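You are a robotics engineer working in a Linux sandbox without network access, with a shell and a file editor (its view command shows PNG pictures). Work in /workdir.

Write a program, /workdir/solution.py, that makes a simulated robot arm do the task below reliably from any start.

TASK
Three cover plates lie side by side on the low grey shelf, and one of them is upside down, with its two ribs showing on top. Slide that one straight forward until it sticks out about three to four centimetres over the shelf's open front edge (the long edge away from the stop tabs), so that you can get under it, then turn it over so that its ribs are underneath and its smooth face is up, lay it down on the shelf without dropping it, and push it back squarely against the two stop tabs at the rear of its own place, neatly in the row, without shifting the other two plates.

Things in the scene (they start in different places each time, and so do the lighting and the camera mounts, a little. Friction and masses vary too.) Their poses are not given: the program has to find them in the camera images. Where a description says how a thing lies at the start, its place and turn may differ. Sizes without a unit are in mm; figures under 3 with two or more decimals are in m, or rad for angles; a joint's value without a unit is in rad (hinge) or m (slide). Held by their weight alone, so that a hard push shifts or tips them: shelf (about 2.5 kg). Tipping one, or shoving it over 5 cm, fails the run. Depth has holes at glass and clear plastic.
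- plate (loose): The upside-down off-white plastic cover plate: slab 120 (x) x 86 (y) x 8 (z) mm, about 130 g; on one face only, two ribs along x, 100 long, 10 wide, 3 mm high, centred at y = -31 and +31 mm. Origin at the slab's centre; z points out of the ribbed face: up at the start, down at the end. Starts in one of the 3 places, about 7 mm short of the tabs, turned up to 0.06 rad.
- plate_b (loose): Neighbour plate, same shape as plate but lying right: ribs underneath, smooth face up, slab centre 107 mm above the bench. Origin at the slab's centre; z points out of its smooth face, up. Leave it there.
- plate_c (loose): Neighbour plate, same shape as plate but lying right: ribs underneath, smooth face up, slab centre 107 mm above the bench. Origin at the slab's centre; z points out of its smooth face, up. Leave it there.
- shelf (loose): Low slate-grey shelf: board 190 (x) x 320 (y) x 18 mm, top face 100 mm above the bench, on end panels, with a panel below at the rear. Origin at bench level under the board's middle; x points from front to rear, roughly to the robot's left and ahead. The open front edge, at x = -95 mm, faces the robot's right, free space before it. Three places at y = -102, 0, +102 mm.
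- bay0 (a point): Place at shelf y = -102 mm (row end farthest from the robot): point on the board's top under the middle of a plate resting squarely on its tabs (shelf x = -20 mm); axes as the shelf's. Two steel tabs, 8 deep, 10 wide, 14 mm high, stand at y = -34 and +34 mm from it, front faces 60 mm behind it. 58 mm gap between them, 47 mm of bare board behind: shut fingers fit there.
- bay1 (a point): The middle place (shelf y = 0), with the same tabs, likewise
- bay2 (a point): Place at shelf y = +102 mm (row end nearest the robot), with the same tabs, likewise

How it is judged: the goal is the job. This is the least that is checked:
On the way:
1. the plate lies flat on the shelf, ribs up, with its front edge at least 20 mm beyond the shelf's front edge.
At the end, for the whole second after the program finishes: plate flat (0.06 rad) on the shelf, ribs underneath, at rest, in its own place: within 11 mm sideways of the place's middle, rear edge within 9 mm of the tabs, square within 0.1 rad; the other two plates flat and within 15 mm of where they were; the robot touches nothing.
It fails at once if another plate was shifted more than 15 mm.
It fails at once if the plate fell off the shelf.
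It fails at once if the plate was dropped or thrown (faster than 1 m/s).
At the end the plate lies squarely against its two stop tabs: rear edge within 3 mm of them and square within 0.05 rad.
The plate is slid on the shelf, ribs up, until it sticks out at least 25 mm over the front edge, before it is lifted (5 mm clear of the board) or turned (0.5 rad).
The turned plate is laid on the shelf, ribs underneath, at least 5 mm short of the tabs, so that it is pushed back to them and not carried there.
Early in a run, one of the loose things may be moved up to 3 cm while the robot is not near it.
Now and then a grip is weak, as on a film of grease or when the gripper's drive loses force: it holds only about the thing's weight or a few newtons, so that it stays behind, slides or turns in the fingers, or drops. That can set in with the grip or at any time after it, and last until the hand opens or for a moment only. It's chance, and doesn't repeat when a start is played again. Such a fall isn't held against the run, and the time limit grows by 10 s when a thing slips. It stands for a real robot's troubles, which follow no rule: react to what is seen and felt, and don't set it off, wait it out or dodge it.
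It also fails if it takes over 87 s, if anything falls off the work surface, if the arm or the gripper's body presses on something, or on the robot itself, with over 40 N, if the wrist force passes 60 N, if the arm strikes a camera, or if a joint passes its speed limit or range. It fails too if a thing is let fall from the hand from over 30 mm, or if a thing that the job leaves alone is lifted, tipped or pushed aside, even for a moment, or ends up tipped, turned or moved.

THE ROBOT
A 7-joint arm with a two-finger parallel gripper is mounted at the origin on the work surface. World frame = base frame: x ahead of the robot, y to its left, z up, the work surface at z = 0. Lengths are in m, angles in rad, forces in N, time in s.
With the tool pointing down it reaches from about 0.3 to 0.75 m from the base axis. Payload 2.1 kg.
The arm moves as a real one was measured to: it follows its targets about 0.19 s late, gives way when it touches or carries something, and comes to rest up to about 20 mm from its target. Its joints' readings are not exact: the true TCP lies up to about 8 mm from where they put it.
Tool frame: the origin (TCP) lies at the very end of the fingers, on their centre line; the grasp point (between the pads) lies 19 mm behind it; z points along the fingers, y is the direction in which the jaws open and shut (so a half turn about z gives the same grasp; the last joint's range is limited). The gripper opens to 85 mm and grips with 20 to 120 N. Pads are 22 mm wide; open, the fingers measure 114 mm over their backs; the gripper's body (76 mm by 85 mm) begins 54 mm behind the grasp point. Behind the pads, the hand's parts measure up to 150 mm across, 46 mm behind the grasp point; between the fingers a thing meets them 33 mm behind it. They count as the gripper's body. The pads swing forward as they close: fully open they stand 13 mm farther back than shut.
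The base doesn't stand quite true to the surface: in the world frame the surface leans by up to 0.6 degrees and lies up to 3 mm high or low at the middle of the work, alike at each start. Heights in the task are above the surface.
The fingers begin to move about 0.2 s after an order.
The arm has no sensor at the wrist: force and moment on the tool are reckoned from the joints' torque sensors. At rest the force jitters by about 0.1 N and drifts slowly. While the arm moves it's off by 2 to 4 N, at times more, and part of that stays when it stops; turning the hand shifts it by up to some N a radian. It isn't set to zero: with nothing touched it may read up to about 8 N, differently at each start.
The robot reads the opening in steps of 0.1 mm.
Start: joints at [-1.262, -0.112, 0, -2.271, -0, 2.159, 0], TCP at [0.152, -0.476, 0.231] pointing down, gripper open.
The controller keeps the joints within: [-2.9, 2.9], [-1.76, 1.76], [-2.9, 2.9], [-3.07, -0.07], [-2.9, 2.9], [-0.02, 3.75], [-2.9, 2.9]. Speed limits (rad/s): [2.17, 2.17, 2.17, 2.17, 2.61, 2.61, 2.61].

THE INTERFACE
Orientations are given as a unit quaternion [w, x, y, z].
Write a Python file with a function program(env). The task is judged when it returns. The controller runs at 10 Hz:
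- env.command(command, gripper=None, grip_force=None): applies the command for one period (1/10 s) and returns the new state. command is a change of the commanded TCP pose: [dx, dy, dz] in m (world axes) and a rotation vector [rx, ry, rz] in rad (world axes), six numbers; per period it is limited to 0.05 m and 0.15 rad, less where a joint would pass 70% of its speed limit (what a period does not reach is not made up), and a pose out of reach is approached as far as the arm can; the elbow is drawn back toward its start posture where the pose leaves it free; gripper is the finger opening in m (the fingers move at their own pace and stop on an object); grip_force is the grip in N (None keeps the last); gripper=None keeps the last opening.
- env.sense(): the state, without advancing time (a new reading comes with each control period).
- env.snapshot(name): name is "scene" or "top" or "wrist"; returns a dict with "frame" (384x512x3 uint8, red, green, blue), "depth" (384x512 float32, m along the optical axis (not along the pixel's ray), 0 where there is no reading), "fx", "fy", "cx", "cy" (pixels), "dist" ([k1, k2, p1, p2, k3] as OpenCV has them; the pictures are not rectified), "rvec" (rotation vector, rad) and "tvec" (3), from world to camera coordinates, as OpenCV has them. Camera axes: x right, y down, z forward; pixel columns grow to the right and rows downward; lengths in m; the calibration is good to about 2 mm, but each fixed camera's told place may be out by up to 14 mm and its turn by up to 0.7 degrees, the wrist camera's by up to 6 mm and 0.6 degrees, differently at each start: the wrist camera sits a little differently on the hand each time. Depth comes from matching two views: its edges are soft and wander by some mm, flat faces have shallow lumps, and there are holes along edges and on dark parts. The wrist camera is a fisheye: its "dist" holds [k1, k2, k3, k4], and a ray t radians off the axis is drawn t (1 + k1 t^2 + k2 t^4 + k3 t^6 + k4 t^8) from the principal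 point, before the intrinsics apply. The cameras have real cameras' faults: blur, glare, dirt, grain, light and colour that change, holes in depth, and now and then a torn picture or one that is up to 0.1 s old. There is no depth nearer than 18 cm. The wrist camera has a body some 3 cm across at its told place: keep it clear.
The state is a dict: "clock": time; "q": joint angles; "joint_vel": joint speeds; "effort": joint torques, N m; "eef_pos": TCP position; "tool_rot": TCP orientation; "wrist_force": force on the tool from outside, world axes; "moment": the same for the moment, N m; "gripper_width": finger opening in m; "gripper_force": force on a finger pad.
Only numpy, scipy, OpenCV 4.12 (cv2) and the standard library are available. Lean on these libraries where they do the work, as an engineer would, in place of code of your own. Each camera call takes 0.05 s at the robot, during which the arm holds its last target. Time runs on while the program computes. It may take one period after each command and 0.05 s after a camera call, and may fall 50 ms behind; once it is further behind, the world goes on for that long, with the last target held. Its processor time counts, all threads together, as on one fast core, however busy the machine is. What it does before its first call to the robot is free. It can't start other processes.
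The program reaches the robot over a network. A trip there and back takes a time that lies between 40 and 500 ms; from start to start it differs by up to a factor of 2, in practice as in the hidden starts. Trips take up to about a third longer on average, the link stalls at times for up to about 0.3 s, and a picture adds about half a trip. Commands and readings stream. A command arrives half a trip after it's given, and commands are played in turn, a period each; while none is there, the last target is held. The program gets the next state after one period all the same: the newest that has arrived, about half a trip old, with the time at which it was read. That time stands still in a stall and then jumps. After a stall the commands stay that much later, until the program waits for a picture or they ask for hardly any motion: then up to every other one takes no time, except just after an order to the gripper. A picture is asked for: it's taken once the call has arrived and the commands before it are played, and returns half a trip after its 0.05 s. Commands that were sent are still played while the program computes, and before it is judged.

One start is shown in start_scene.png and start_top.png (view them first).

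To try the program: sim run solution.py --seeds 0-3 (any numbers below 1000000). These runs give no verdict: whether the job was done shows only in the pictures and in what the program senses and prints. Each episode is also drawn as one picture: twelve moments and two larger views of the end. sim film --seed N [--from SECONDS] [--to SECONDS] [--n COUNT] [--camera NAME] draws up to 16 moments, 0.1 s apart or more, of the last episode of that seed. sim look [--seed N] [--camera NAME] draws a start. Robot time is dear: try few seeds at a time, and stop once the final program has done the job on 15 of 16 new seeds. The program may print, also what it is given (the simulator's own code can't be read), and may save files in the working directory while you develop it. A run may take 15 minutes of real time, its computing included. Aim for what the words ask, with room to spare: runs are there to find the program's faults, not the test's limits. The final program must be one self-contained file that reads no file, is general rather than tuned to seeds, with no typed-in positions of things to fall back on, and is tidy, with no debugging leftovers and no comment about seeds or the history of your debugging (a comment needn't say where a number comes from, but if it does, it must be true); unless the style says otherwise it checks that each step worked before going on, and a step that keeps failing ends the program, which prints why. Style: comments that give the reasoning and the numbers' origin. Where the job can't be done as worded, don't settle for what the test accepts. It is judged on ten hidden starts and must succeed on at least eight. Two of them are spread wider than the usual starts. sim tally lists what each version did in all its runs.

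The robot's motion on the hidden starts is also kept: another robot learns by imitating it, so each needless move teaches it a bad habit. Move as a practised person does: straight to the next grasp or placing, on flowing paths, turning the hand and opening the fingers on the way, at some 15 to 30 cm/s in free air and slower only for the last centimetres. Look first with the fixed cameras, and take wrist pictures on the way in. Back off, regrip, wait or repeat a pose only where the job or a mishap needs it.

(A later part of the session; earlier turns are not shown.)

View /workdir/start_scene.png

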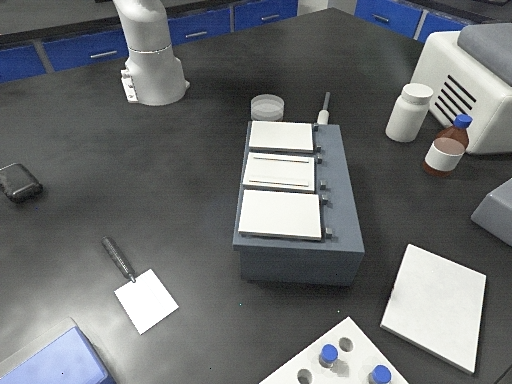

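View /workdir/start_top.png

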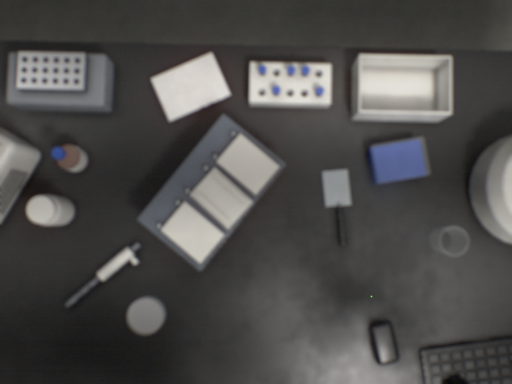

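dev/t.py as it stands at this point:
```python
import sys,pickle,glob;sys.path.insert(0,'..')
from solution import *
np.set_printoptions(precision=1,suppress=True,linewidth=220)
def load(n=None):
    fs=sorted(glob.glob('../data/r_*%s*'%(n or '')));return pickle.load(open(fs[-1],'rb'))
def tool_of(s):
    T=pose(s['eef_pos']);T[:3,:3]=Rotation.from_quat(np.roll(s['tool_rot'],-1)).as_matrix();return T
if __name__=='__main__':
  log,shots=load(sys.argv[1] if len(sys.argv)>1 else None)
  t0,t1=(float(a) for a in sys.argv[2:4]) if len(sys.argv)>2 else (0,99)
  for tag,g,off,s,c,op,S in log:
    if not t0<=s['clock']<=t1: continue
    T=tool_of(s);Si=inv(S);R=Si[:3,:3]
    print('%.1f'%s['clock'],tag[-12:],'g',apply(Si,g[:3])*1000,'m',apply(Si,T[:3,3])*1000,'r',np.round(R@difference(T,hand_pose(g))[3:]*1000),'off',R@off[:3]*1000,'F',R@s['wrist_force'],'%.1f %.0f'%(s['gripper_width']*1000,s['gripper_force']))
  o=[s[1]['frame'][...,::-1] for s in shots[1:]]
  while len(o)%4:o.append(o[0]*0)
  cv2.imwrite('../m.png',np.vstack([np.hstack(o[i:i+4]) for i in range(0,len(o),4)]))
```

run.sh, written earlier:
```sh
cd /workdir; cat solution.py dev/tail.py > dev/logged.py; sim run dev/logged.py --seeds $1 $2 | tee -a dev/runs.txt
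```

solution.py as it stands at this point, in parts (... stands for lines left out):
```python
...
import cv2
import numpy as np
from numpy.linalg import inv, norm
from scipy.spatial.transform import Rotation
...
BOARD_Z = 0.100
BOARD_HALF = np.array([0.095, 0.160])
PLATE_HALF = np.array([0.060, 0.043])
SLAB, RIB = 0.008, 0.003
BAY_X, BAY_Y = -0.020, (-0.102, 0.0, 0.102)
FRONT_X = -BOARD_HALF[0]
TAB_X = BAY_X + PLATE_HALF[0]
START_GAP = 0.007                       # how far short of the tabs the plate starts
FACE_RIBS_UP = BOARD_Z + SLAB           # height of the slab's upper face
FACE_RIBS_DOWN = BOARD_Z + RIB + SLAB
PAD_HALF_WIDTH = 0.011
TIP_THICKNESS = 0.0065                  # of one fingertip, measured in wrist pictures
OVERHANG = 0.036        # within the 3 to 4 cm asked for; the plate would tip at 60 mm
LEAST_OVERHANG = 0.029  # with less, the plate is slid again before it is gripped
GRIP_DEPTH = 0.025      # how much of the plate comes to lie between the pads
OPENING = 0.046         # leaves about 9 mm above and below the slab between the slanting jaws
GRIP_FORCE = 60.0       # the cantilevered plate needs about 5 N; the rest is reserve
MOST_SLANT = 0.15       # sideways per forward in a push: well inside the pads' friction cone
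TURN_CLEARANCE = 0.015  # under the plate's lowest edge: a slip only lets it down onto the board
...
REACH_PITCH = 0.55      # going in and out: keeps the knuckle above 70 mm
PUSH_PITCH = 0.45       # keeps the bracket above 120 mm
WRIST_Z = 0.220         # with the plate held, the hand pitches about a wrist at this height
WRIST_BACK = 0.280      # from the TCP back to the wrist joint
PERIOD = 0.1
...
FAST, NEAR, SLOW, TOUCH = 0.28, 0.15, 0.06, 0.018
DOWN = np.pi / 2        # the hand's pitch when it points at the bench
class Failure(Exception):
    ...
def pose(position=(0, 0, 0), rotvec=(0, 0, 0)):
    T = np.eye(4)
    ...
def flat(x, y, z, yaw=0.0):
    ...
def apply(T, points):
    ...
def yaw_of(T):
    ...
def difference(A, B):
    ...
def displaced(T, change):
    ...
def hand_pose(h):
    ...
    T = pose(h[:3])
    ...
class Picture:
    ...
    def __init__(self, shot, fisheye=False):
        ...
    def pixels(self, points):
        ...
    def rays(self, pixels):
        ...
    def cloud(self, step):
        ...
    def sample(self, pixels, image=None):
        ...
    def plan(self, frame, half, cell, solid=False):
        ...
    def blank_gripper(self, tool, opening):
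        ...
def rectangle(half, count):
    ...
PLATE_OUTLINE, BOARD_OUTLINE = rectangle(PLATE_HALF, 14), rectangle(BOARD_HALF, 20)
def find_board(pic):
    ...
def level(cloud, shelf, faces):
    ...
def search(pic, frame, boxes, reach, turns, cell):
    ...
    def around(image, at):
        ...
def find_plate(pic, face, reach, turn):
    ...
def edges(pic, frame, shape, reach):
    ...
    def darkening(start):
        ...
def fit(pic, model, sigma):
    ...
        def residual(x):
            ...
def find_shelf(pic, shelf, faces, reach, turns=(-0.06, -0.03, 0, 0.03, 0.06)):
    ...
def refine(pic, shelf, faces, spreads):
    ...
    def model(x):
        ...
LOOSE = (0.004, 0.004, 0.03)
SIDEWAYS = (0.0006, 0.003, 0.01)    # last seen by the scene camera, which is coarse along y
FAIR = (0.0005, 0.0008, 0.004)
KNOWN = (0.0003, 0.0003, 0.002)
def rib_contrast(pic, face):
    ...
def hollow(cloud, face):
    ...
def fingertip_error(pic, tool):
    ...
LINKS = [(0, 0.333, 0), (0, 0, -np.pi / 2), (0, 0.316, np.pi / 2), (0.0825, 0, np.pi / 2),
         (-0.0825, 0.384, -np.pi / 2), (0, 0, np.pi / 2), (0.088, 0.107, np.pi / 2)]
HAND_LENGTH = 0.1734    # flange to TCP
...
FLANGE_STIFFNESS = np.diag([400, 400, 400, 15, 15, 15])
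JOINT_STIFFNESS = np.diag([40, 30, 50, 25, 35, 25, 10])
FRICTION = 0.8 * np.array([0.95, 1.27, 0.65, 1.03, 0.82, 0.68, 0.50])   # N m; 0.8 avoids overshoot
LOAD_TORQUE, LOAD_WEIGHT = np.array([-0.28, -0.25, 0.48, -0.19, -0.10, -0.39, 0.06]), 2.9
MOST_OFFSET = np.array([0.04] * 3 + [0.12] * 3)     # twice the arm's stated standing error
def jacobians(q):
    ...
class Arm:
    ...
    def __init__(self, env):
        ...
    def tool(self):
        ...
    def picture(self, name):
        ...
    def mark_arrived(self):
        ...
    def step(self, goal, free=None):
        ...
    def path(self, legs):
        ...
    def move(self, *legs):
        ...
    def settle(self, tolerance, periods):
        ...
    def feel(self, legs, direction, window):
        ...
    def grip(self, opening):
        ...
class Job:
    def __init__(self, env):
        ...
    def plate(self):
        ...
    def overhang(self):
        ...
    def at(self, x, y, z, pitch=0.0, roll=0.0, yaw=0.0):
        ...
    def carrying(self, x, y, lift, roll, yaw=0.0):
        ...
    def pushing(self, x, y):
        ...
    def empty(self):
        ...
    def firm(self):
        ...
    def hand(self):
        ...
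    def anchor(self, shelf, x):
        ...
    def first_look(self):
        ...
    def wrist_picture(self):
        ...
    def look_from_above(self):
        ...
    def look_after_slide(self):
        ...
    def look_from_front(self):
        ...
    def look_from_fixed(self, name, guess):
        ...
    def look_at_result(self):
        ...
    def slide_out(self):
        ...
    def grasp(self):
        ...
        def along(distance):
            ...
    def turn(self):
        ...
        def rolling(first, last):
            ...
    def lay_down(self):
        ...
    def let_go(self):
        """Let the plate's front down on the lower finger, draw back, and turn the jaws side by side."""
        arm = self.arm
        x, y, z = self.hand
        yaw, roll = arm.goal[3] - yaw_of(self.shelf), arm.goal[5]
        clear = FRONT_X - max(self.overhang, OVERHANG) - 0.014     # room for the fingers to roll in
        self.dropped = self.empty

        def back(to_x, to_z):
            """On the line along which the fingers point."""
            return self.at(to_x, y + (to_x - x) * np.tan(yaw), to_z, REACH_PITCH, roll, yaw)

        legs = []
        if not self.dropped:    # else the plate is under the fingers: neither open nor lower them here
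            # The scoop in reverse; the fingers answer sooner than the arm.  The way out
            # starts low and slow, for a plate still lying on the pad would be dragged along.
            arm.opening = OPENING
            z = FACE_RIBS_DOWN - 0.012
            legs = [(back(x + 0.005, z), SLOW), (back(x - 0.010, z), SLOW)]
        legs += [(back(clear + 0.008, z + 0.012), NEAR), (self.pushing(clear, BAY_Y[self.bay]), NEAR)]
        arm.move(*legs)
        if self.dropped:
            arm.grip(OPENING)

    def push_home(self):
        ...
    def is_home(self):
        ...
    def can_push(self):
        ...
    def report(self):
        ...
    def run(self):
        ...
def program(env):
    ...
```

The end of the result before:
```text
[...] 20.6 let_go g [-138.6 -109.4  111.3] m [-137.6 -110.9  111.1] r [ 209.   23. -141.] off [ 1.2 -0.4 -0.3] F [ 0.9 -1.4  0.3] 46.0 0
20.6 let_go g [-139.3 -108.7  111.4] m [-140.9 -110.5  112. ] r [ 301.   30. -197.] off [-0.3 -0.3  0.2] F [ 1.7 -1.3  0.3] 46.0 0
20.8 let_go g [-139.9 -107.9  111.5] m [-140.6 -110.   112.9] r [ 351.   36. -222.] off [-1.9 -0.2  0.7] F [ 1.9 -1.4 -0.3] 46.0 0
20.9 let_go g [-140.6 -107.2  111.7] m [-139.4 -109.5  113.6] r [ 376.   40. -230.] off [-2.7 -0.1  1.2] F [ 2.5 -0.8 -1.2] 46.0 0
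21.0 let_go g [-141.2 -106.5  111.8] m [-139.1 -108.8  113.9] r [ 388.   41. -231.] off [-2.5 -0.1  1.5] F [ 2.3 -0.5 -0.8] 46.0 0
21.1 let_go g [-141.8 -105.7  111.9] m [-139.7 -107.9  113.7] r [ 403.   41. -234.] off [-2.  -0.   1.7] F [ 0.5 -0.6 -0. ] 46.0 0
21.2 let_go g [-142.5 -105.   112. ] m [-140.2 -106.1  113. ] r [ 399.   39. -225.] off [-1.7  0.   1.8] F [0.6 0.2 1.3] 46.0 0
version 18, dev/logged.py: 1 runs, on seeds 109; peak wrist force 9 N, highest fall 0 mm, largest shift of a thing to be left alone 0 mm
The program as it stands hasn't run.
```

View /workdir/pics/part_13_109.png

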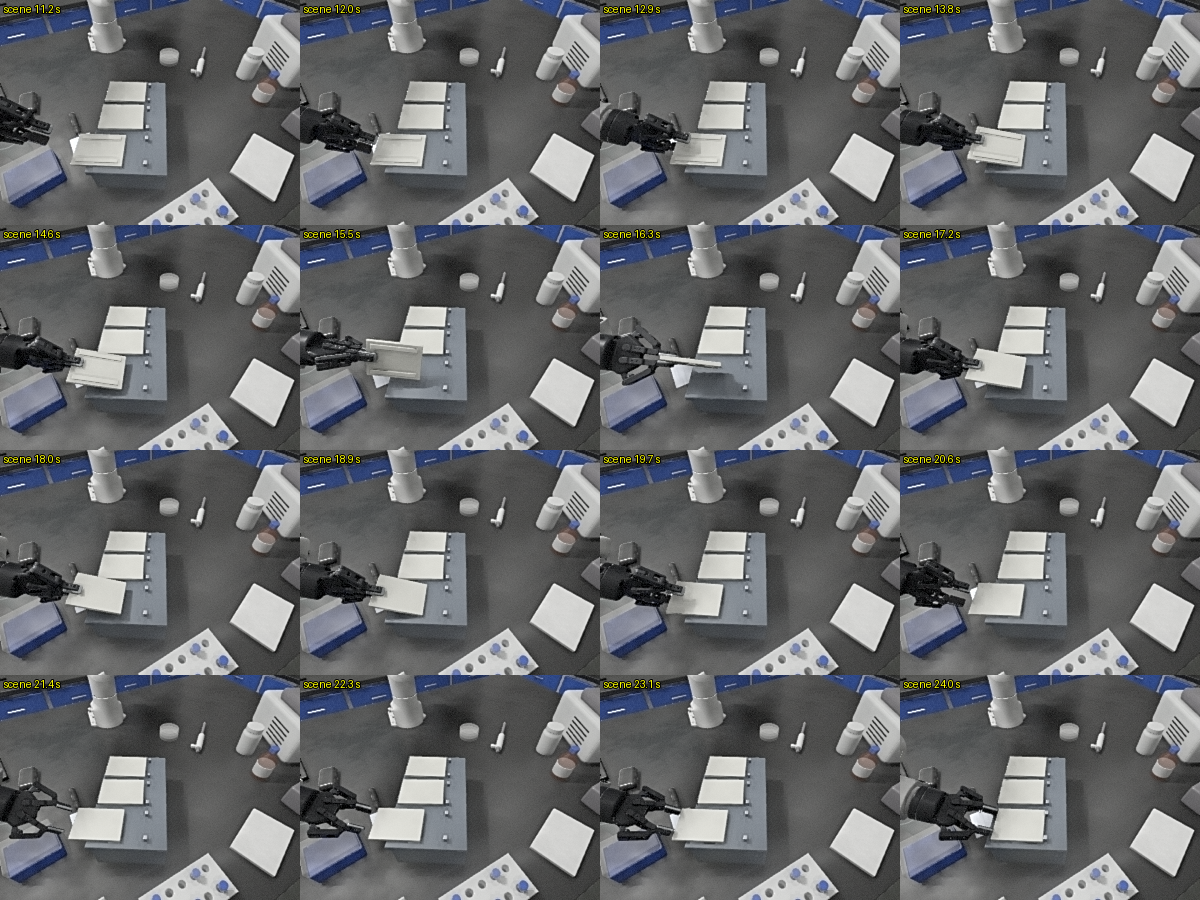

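```bash
cd /workdir; sed -i 's/            z = FACE_RIBS_DOWN - 0.012$/            z = FACE_RIBS_DOWN - 0.014      # the plate lands 11 mm higher; rounding the corner costs 4/' solution.py; sed -i 's/back(clear + 0.008, z + 0.012)/back(clear + 0.008, z + 0.013)/' solution.py; grep -n "FACE_RIBS_DOWN - 0.014" solution.py; sim run solution.py --seeds 200-205 | tee -a dev/runs.txt | grep -v drawn; sim tally | tail -1
```

```text
928:            z = FACE_RIBS_DOWN - 0.014      # the plate lands 11 mm higher; rounding the corner costs 4
seed 200: ran (26.56 s, 0.09 s of it while the program computed)
  peaks (forces smoothed over 0.04 s; joint_speed as a share of its limit): {'wrist_N': 7.7, 'joint_speed': 0.5}
  printed:
    Slid out: the plate overhangs by 38 mm.
    Let go: ribs down, 54.7 mm from the tabs, 0.7 mm off centre, 0.013 rad askew.
    Done: ribs down, 0.0 mm from the tabs, 0.8 mm off centre, 0.008 rad askew.
seed 201: ran (26.63 s, 0.13 s of it while the program computed)
  peaks (forces smoothed over 0.04 s; joint_speed as a share of its limit): {'wrist_N': 10.45, 'joint_speed': 0.5}
  printed:
    Slid out: the plate overhangs by 35 mm.
    Let go: ribs down, 53.9 mm from the tabs, 1.7 mm off centre, 0.009 rad askew.
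    Done: ribs down, -0.2 mm from the tabs, 0.1 mm off centre, 0.007 rad askew.
seed 202: ran (26.52 s, 0.12 s of it while the program computed)
  peaks (forces smoothed over 0.04 s; joint_speed as a share of its limit): {'wrist_N': 7.9, 'joint_speed': 0.5}
  printed:
    Slid out: the plate overhangs by 35 mm.
    Let go: ribs down, 53.6 mm from the tabs, 1.2 mm off centre, 0.002 rad askew.
    Done: ribs down, 0.4 mm from the tabs, 0.1 mm off centre, 0.004 rad askew.
seed 203: ran (28.02 s, 0.29 s of it while the program computed)
  peaks (forces smoothed over 0.04 s; joint_speed as a share of its limit): {'wrist_N': 10.34, 'joint_speed': 0.57}
  printed:
    Slid out: the plate overhangs by 35 mm.
    Let go: ribs down, 52.9 mm from the tabs, 0.6 mm off centre, 0.030 rad askew.
    Stopped: the wrist camera does not find the plate from the front
seed 204: ran (26.82 s, 0.38 s of it while the program computed)
  peaks (forces smoothed over 0.04 s; joint_speed as a share of its limit): {'wrist_N': 8.83, 'joint_speed': 0.51}
  printed:
    Slid out: the plate overhangs by 36 mm.
    Let go: ribs down, 55.2 mm from the tabs, 0.2 mm off centre, 0.010 rad askew.
    Done: ribs down, -0.5 mm from the tabs, 1.0 mm off centre, 0.002 rad askew.
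seed 205: ran (27.58 s, 0.53 s of it while the program computed)
  peaks (forces smoothed over 0.04 s; joint_speed as a share of its limit): {'wrist_N': 10.34, 'joint_speed': 0.51}
  printed:
    Slid out: the plate overhangs by 37 mm.
    Let go: ribs down, 55.5 mm from the tabs, 2.1 mm off centre, 0.007 rad askew.
    Done: ribs down, -0.2 mm from the tabs, 0.1 mm off centre, 0.002 rad askew.
6 run
version 19, solution.py as it stands: 6 runs, on seeds 200-205; peak wrist force 10 N, highest fall 0 mm, largest shift of a thing to be left alone 1 mm
```

```bash
cd /workdir; cp pics/$(ls -t pics | grep film.*_203 | head -1) m2.png; sim film --seed 203 --from 20 --to 28 --n 16 --camera scene; cp pics/$(ls -t pics | head -1) m.png
```

View /workdir/m2.png

View /workdir/m.png

```text
picture: /workdir/pics/part_14_203.png
```

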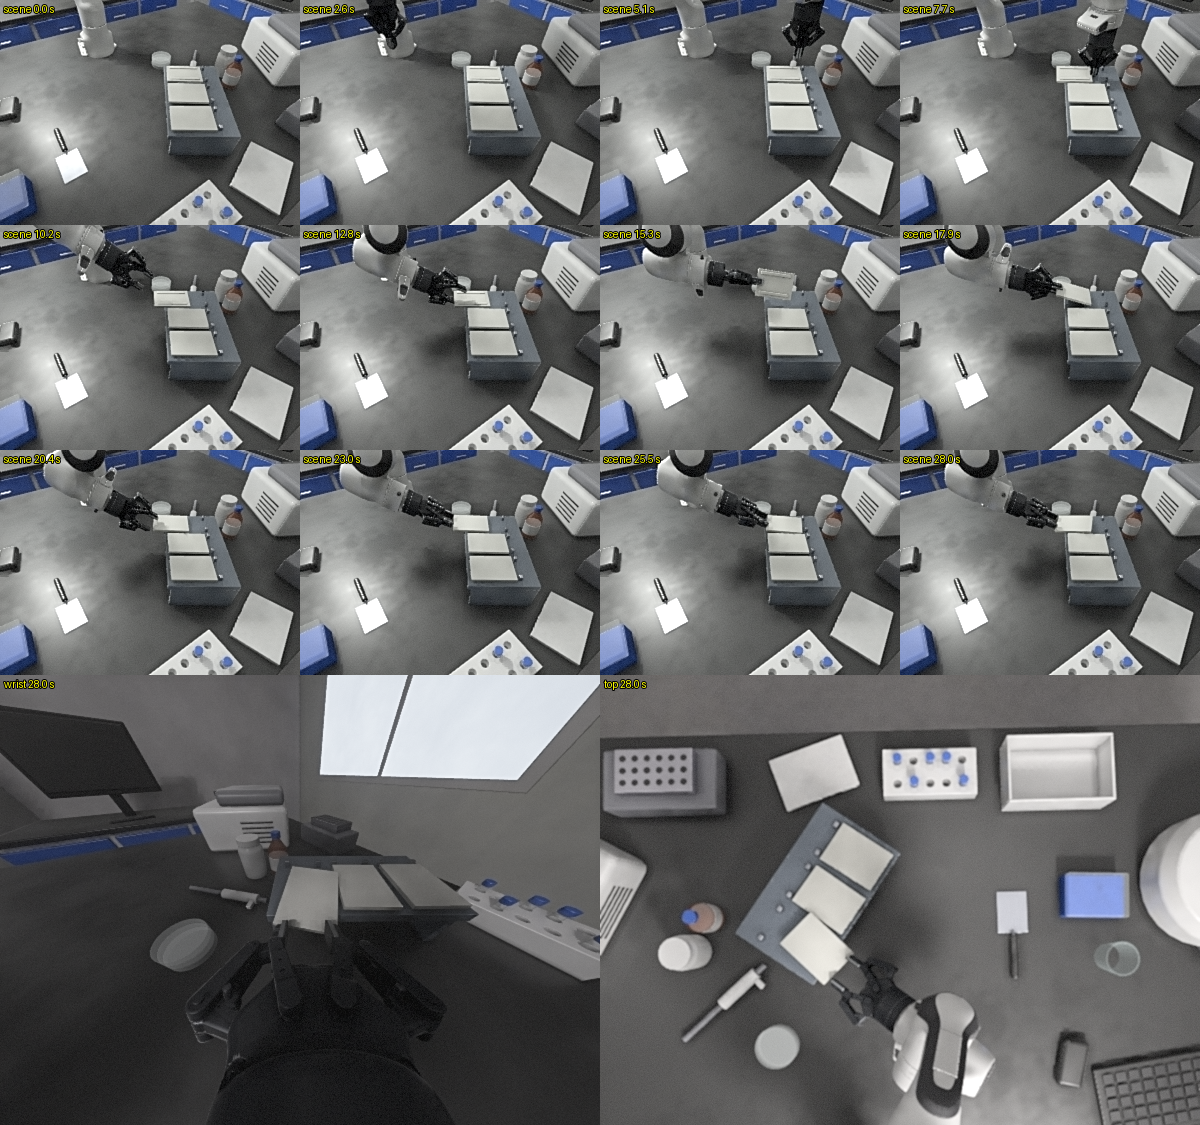

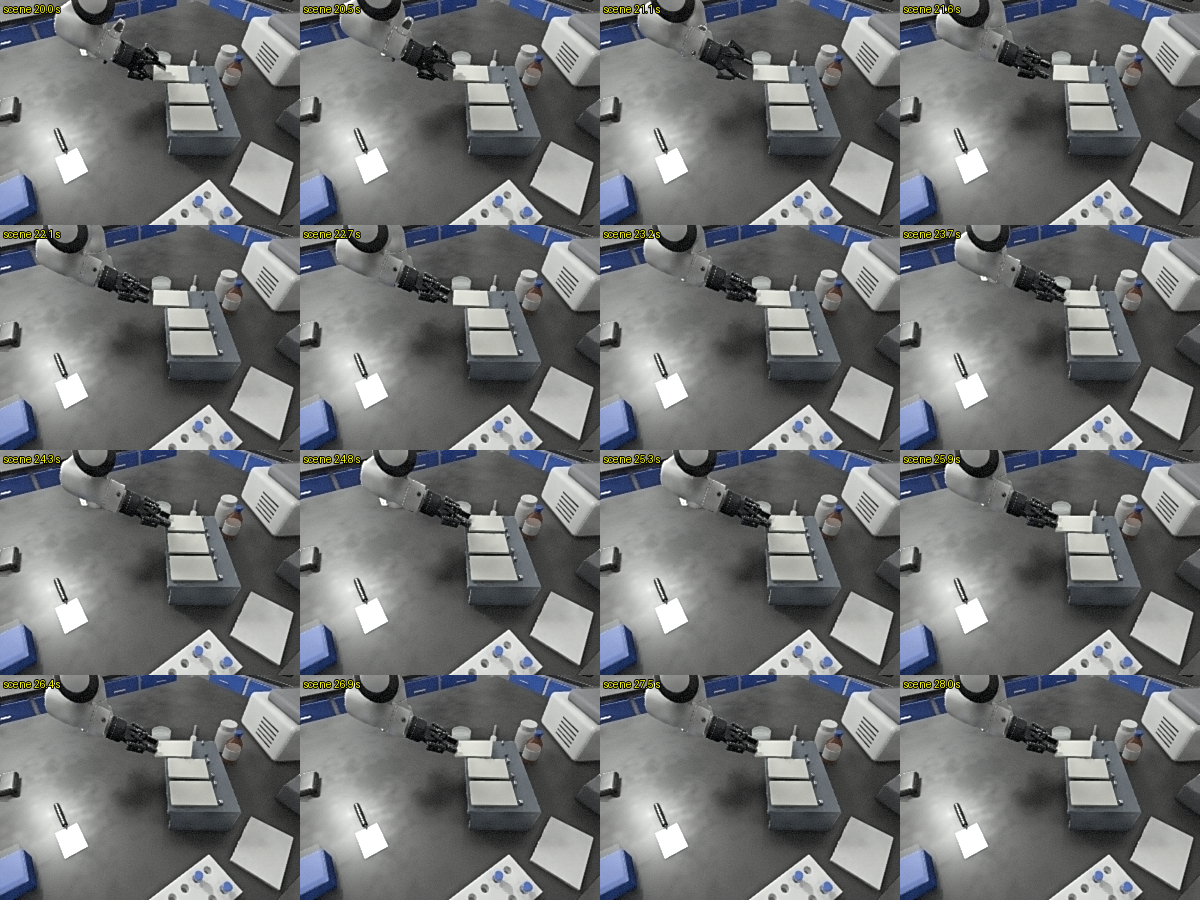

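```bash
cd /workdir; sh dev/run.sh 203; cd dev; n=$(ls -t ../data | head -1 | cut -c3-12); python3 t.py $n 21.5 27 | cut -c1-150; python3 rp.py $n +front +after +above
```

View /workdir/m.png

```text
seed 203: ran (42.98 s, 0.77 s of it while the program computed)
  peaks (forces smoothed over 0.04 s; joint_speed as a share of its limit): {'wrist_N': 9.19, 'joint_speed': 0.56}
  printed:
    0.6 first_look bay 2 S (602.9 79.7 -0.4 0.969) P (-26.1 103.3 108.0 -0.017) up [1.   1.   0.98] 
    4.3 look_from_above bay 2 S (599.1 81.7 -6.5 0.978) P (-26.7 102.4 108.0 -0.019) up [1.] [ 1.3  1.6 -0.3]
    6.1    feel True [ 51.6 100.5 108.6] w 0.0 f 2.1
    8.2 look_after_slide bay 2 S (594.7 84.2 2.1 0.978) P (-70.0 102.7 108.0 -0.005) up [0.94] [1.7 3.6 9.5]
    Slid out: the plate overhangs by 35 mm.
    11.0 look_from_front bay 2 S (583.4 87.7 -4.1 0.983) P (-69.9 101.9 108.0 0.001) up [0.33 1.   1.  ] 
    13.9    grip None [-101.   101.6  134.8] w 6.7 f 60.6
    17.7 look_from_fixed bay 2 S (583.4 87.7 -4.1 0.983) P (-66.3 97.3 143.1 -0.010) dn [1.   1.   0.96] 
    18.7    feel True [-100.8   98.8  135.7] w 6.7 f 60.6
    21.8 look_from_fixed bay 2 S (583.4 87.7 -4.1 0.983) P (-73.8 101.1 111.0 -0.021) dn [1. 1. 1.] 
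    Let go: ribs down, 53.8 mm from the tabs, 0.9 mm off centre, 0.021 rad askew.
    22.1 look_from_front bay 2 S (586.3 89.9 -0.0 0.984) P (-73.8 101.7 111.0 -0.027) dn [0.89 1.   1.  ] 
    24.4    feel True [-74.5  99.5 114.9] w 46.0 f 2.6
    25.5 look_from_fixed bay 2 S (586.3 89.9 -0.0 0.984) P (-34.2 94.3 111.0 -0.164) dn [1.   0.98 0.88] 
    25.8 look_from_front bay 2 S (587.1 89.9 0.1 0.986) P (-34.6 93.9 111.0 -0.159) dn [0.84 1.   1.  ] 
    29.5 look_from_above bay 2 S (594.5 83.2 3.3 0.976) P (-34.8 93.9 111.0 -0.159) dn [1.] [2.1 2.9 9.6]
    31.9    feel True [43.1 88.5 98.7] w -0.0 f 3.7
    33.9 look_after_slide bay 2 S (595.1 82.8 2.0 0.976) P (-75.1 92.1 111.0 -0.107) dn [1.] [2.  2.6 8.1]
    Slid out: the plate overhangs by 40 mm.
    39.4    feel False [-60.5 105.9 109.5] w 0.0 f 0.0
    40.9 look_from_fixed bay 2 S (595.1 82.8 2.0 0.976) P (-75.1 92.1 111.0 -0.107) dn [1.   1.   0.46] 
    41.5 look_from_fixed bay 2 S (595.1 82.8 2.0 0.976) P (-75.1 92.1 111.0 -0.107) dn [1.   1.   0.29] 
    Stopped: the plate is no longer to be seen on the shelf
    /workdir/data/r_221609_997.pkl
seed 203 drawn, picture: /workdir/pics/film_77_203.png
1 run
21.5 let_go g [-145.   102.   112.5] m [-144.2  103.4  111.5] r [116.  12. -62.] off [-0.5  1.3  1.4] F [6.1 3.8 1.8] 46.0 0
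22.2 sh_home.feel g [-148.3  103.4  108.4] m [-148.2  102.7  108.7] r [-10.   2.  -0.] off [-0.5  1.5  1.3] F [4.9 3.6 1.7] 46.0 0
22.3 sh_home.feel g [-147.9  103.3  108.6] m [-148.2  102.7  108.6] r [-10.   2.  -0.] off [-0.5  1.4  1.3] F [4.9 3.5 1.7] 46.0 0
22.3 sh_home.feel g [-145.9  103.1  109.1] m [-148.2  102.7  108.6] r [-10.   3.  -0.] off [-0.5  1.3  1.3] F [4.9 3.6 1.8] 46.0 0
22.5 sh_home.feel g [-142.1  102.8  110.1] m [-148.1  102.7  108.6] r [-10.   5.  -0.] off [-0.5  1.2  1.4] F [4.6 3.7 1.6] 46.0 0
22.6 sh_home.feel g [-136.8  102.4  111.3] m [-146.9  102.7  109. ] r [-10.   6.  -0.] off [-0.5  1.1  1.4] F [3.9 3.6 1.5] 46.0 0
22.6 sh_home.feel g [-130.9  102.   112.1] m [-143.5  102.1  110.2] r [-12.   4.  -1.] off [-0.5  1.1  1.4] F [3.7 3.6 1.5] 46.0 0
22.8 sh_home.feel g [-124.9  101.8  112.4] m [-137.8  101.1  112.4] r [-13.  -2.  -1.] off [-0.4  1.   1.5] F [3.6 3.7 1.2] 46.0 0
22.9 sh_home.feel g [-119.   101.6  112.5] m [-132.5  100.7  114.1] r [-13.  -6.  -1.] off [-0.4  0.8  1.7] F [4.  3.8 1.2] 46.0 0
23.0 sh_home.feel g [-113.   101.5  112.5] m [-126.3  100.3  115. ] r [-12.  -8.  -1.] off [-0.5  0.6  2.1] F [4.4 3.6 0.9] 46.0 0
23.1 sh_home.feel g [-107.   101.3  112.5] m [-120.5  100.2  114.9] r [-11.  -8.  -0.] off [-0.5  0.4  2.4] F [4.  3.  1.5] 46.0 0
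23.2 sh_home.feel g [-101.   101.2  112.5] m [-114.4  100.   114.9] r [-10.  -9.  -0.] off [-0.4  0.2  2.7] F [4.9 2.5 1.6] 46.0 1
23.3 sh_home.feel g [-95.  101.  112.5] m [-108.9   99.8  115. ] r [-9. -9.  0.] off [-0.4  0.1  2.9] F [4.4 3.  1.6] 46.0 1
23.4 sh_home.feel g [-89.2 100.9 112.5] m [-103.1   99.6  114.9] r [-8. -9.  0.] off [-0.4 -0.1  3.2] F [3.6 3.5 2.1] 46.0 1
23.5 sh_home.feel g [-84.4 100.8 112.5] m [-97.2  99.5 115. ] r [-7. -9.  0.] off [-0.4 -0.3  3.4] F [4.  3.7 2.3] 46.0 1
23.6 sh_home.feel g [-81.1 100.7 112.5] m [-91.9  99.5 115. ] r [-7. -8.  1.] off [-0.4 -0.4  3.7] F [4.2 3.5 2.3] 46.0 1
23.7 sh_home.feel g [-79.  100.7 112.5] m [-85.9  99.5 115. ] r [-6. -7.  1.] off [-0.4 -0.6  4. ] F [4.2 3.3 2.8] 46.0 1
23.8 sh_home.feel g [-77.6 100.7 112.5] m [-82.4  99.6 115. ] r [-5. -7.  2.] off [-0.4 -0.7  4.3] F [4.6 2.9 3. ] 46.0 1
23.9 sh_home.feel g [-76.4 100.7 112.5] m [-79.8  99.7 115. ] r [-5. -6.  2.] off [-0.4 -0.8  4.6] F [4.2 2.7 2.7] 46.0 1
24.0 sh_home.feel g [-75.1 100.7 112.5] m [-78.3  99.6 115. ] r [-4. -6.  2.] off [-0.4 -1.   4.9] F [3.8 3.  2.5] 46.0 1
24.1 sh_home.feel g [-73.9 100.7 112.5] m [-77.2  99.6 115. ] r [-4. -6.  1.] off [-0.4 -1.1  5.2] F [3.9 3.1 2.9] 46.0 1
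24.1 sh_home.feel g [-72.6 100.7 112.5] m [-77.2  99.6 115. ] r [-4. -6.  1.] off [-0.4 -1.2  5.5] F [3.9 3.1 2.9] 46.0 1
24.3 sh_home.feel g [-71.3 100.7 112.5] m [-74.9  99.6 115. ] r [-4. -6. -1.] off [-0.4 -1.2  5.5] F [3.6 3.3 3.8] 46.0 1
24.4 sh_home.feel g [-70.1 100.7 112.5] m [-74.5  99.5 114.9] r [-5. -5. -1.] off [-0.4 -1.4  5.8] F [1.8 3.5 5.1] 46.0 3
24.5 push_home g [-74.5 100.7 112.5] m [-74.5  99.4 114.9] r [-5. -5. -1.] off [-0.4 -1.5  6.1] F [1.8 3.6 4.8] 46.0 3
24.6 push_home g [-75.7 100.7 112.5] m [-74.3  99.3 114.9] r [-5. -5. -2.] off [-0.4 -1.8  6.6] F [0.9 4.  5.2] 46.0 3
24.7 push_home g [-80.7 100.7 112.5] m [-74.2  99.  114.8] r [-5. -5. -3.] off [-0.4 -2.   6.9] F [-0.1  4.2  6.1] 46.0 4
24.8 push_home g [-90.7 100.7 112.5] m [-74.1  98.9 114.8] r [-5. -4. -3.] off [-0.3 -2.2  7.2] F [-0.4  4.3  6.3] 46.0 4
24.9 push_home g [-103.3  100.7  112.5] m [-74.7  98.8 114.6] r [-6. -3. -3.] off [-0.3 -2.4  7.4] F [5.2 3.4 5.5] 46.0 2
25.0 push_home g [-113.4  100.7  112.5] m [-76.   99.2 114.5] r [-6. -3.  1.] off [-0.2 -2.6  7.6] F [7.2 3.2 4.4] 46.0 2
25.1 push_home g [-118.6  100.7  112.5] m [-81.5 100.1 114.4] r [-6. -3.  9.] off [ 0.  -2.6  7.7] F [8.3 3.3 4.6] 46.0 2
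25.2 push_home g [-120.   100.7  112.5] m [-91.7 100.4 114.2] r [-6. -1. 13.] off [ 0.4 -2.6  7.8] F [9.2 3.8 4.8] 46.0 2
25.9 slide_out g [-120.2  101.6  112.3] m [-122.9  102.4  106.3] r [12. 13. -5.] off [ 0.8 -2.6  7.9] F [5.1 2.5 1.9] 46.0 0
26.0 slide_out g [-120.5  101.6  112.7] m [-122.9  102.4  106.3] r [ 21.  12. -10.] off [ 0.2 -2.4  6.7] F [5.  2.7 1.8] 46.0 0
26.1 slide_out g [-121.7  101.4  114.3] m [-122.8  102.4  106.5] r [ 57.  10. -28.] off [-0.2 -2.3  5.7] F [5.1 2.8 1.6] 46.0 0
26.2 slide_out g [-124.1  101.   117.3] m [-122.8  102.   107.2] r [117.   4. -60.] off [-0.5 -2.2  5. ] F [4.5 2.3 1.4] 35.2 0
26.3 slide_out g [-127.3  100.4  121.5] m [-122.8  102.   109.1] r [174.  -2. -87.] off [-0.7 -2.2  4.5] F [3.7 2.7 0.7] 18.9 0
26.4 slide_out g [-130.9   99.8  126.1] m [-123.   102.1  112.1] r [ 223.   -8. -111.] off [-0.7 -2.1  3.9] F [4.8 2.4 0.4] 5.2 0
26.5 slide_out g [-134.5   99.2  130.7] m [-124.8  101.7  116.6] r [ 244.  -12. -121.] off [-0.4 -2.   3.4] F [5.  1.7 0.5] 0.0 0
26.6 slide_out g [-138.    98.6  135.3] m [-128.3  100.7  122.4] r [ 243.  -15. -122.] off [-0.1 -1.8  3. ] F [5.3 2.7 0.6] 0.0 0
26.7 slide_out g [-141.6   97.9  139.9] m [-132.4   99.5  127.8] r [ 244.  -17. -127.] off [ 0.1 -1.7  2.9] F [ 5.   2.8 -0.2] 0.0 0
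26.8 slide_out g [-145.2   97.3  144.5] m [-136.5   98.5  133.3] r [ 242.  -18. -131.] off [ 0.2 -1.8  2.8] F [ 5.5  2.5 -1.6] 0.0 0
26.9 slide_out g [-148.7   96.7  149. ] m [-140.    97.8  138.1] r [ 254.  -20. -142.] off [ 0.2 -1.8  2.8] F [ 5.4  1.6 -1.1] 0.0 0
221609_997 3 look_from_above ok 0.14 (599.5 80.5 -5.5 0.978) [-13.  -3.] (-26.7 102.4 108.0 -0.019) [100.] [ 1.3  1.6 -0.3]
221609_997 4 look_after_slide ok 0.02 (593.6 86.7 2.9 0.985) [-1. -0.] (-70.0 102.7 108.0 -0.005) [94.3] [1.7 3.6 9.5]
221609_997 5 look_from_front ok 0.04 (582.0 86.1 -6.3 0.983) [-17.  14.] (-69.9 101.9 108.0 0.001) [ 33.3 100.  100. ] [1.7 3.6 9.5]
221609_997 8 look_from_front ok 0.03 (585.3 88.9 -1.6 0.984) [-10.  10.] (-73.8 101.7 111.0 -0.027) [ 89.3 100.  100. ] [1.7 3.6 9.5]
221609_997 10 look_from_front ok 0.03 (586.2 88.9 -1.3 0.986) [-9.  9.] (-34.6 93.9 111.0 -0.159) [ 83.9 100.  100. ] [1.7 3.6 9.5]
221609_997 11 look_from_above ok 0.04 (594.9 81.9 4.5 0.976) [-14.  -5.] (-34.8 93.9 111.0 -0.159) [100.] [2.1 2.9 9.6]
221609_997 12 look_after_slide ok 0.02 (594.4 85.2 2.5 0.986) [-1. -1.] (-75.1 92.1 111.0 -0.107) [100.] [2.  2.6 8.1]
```

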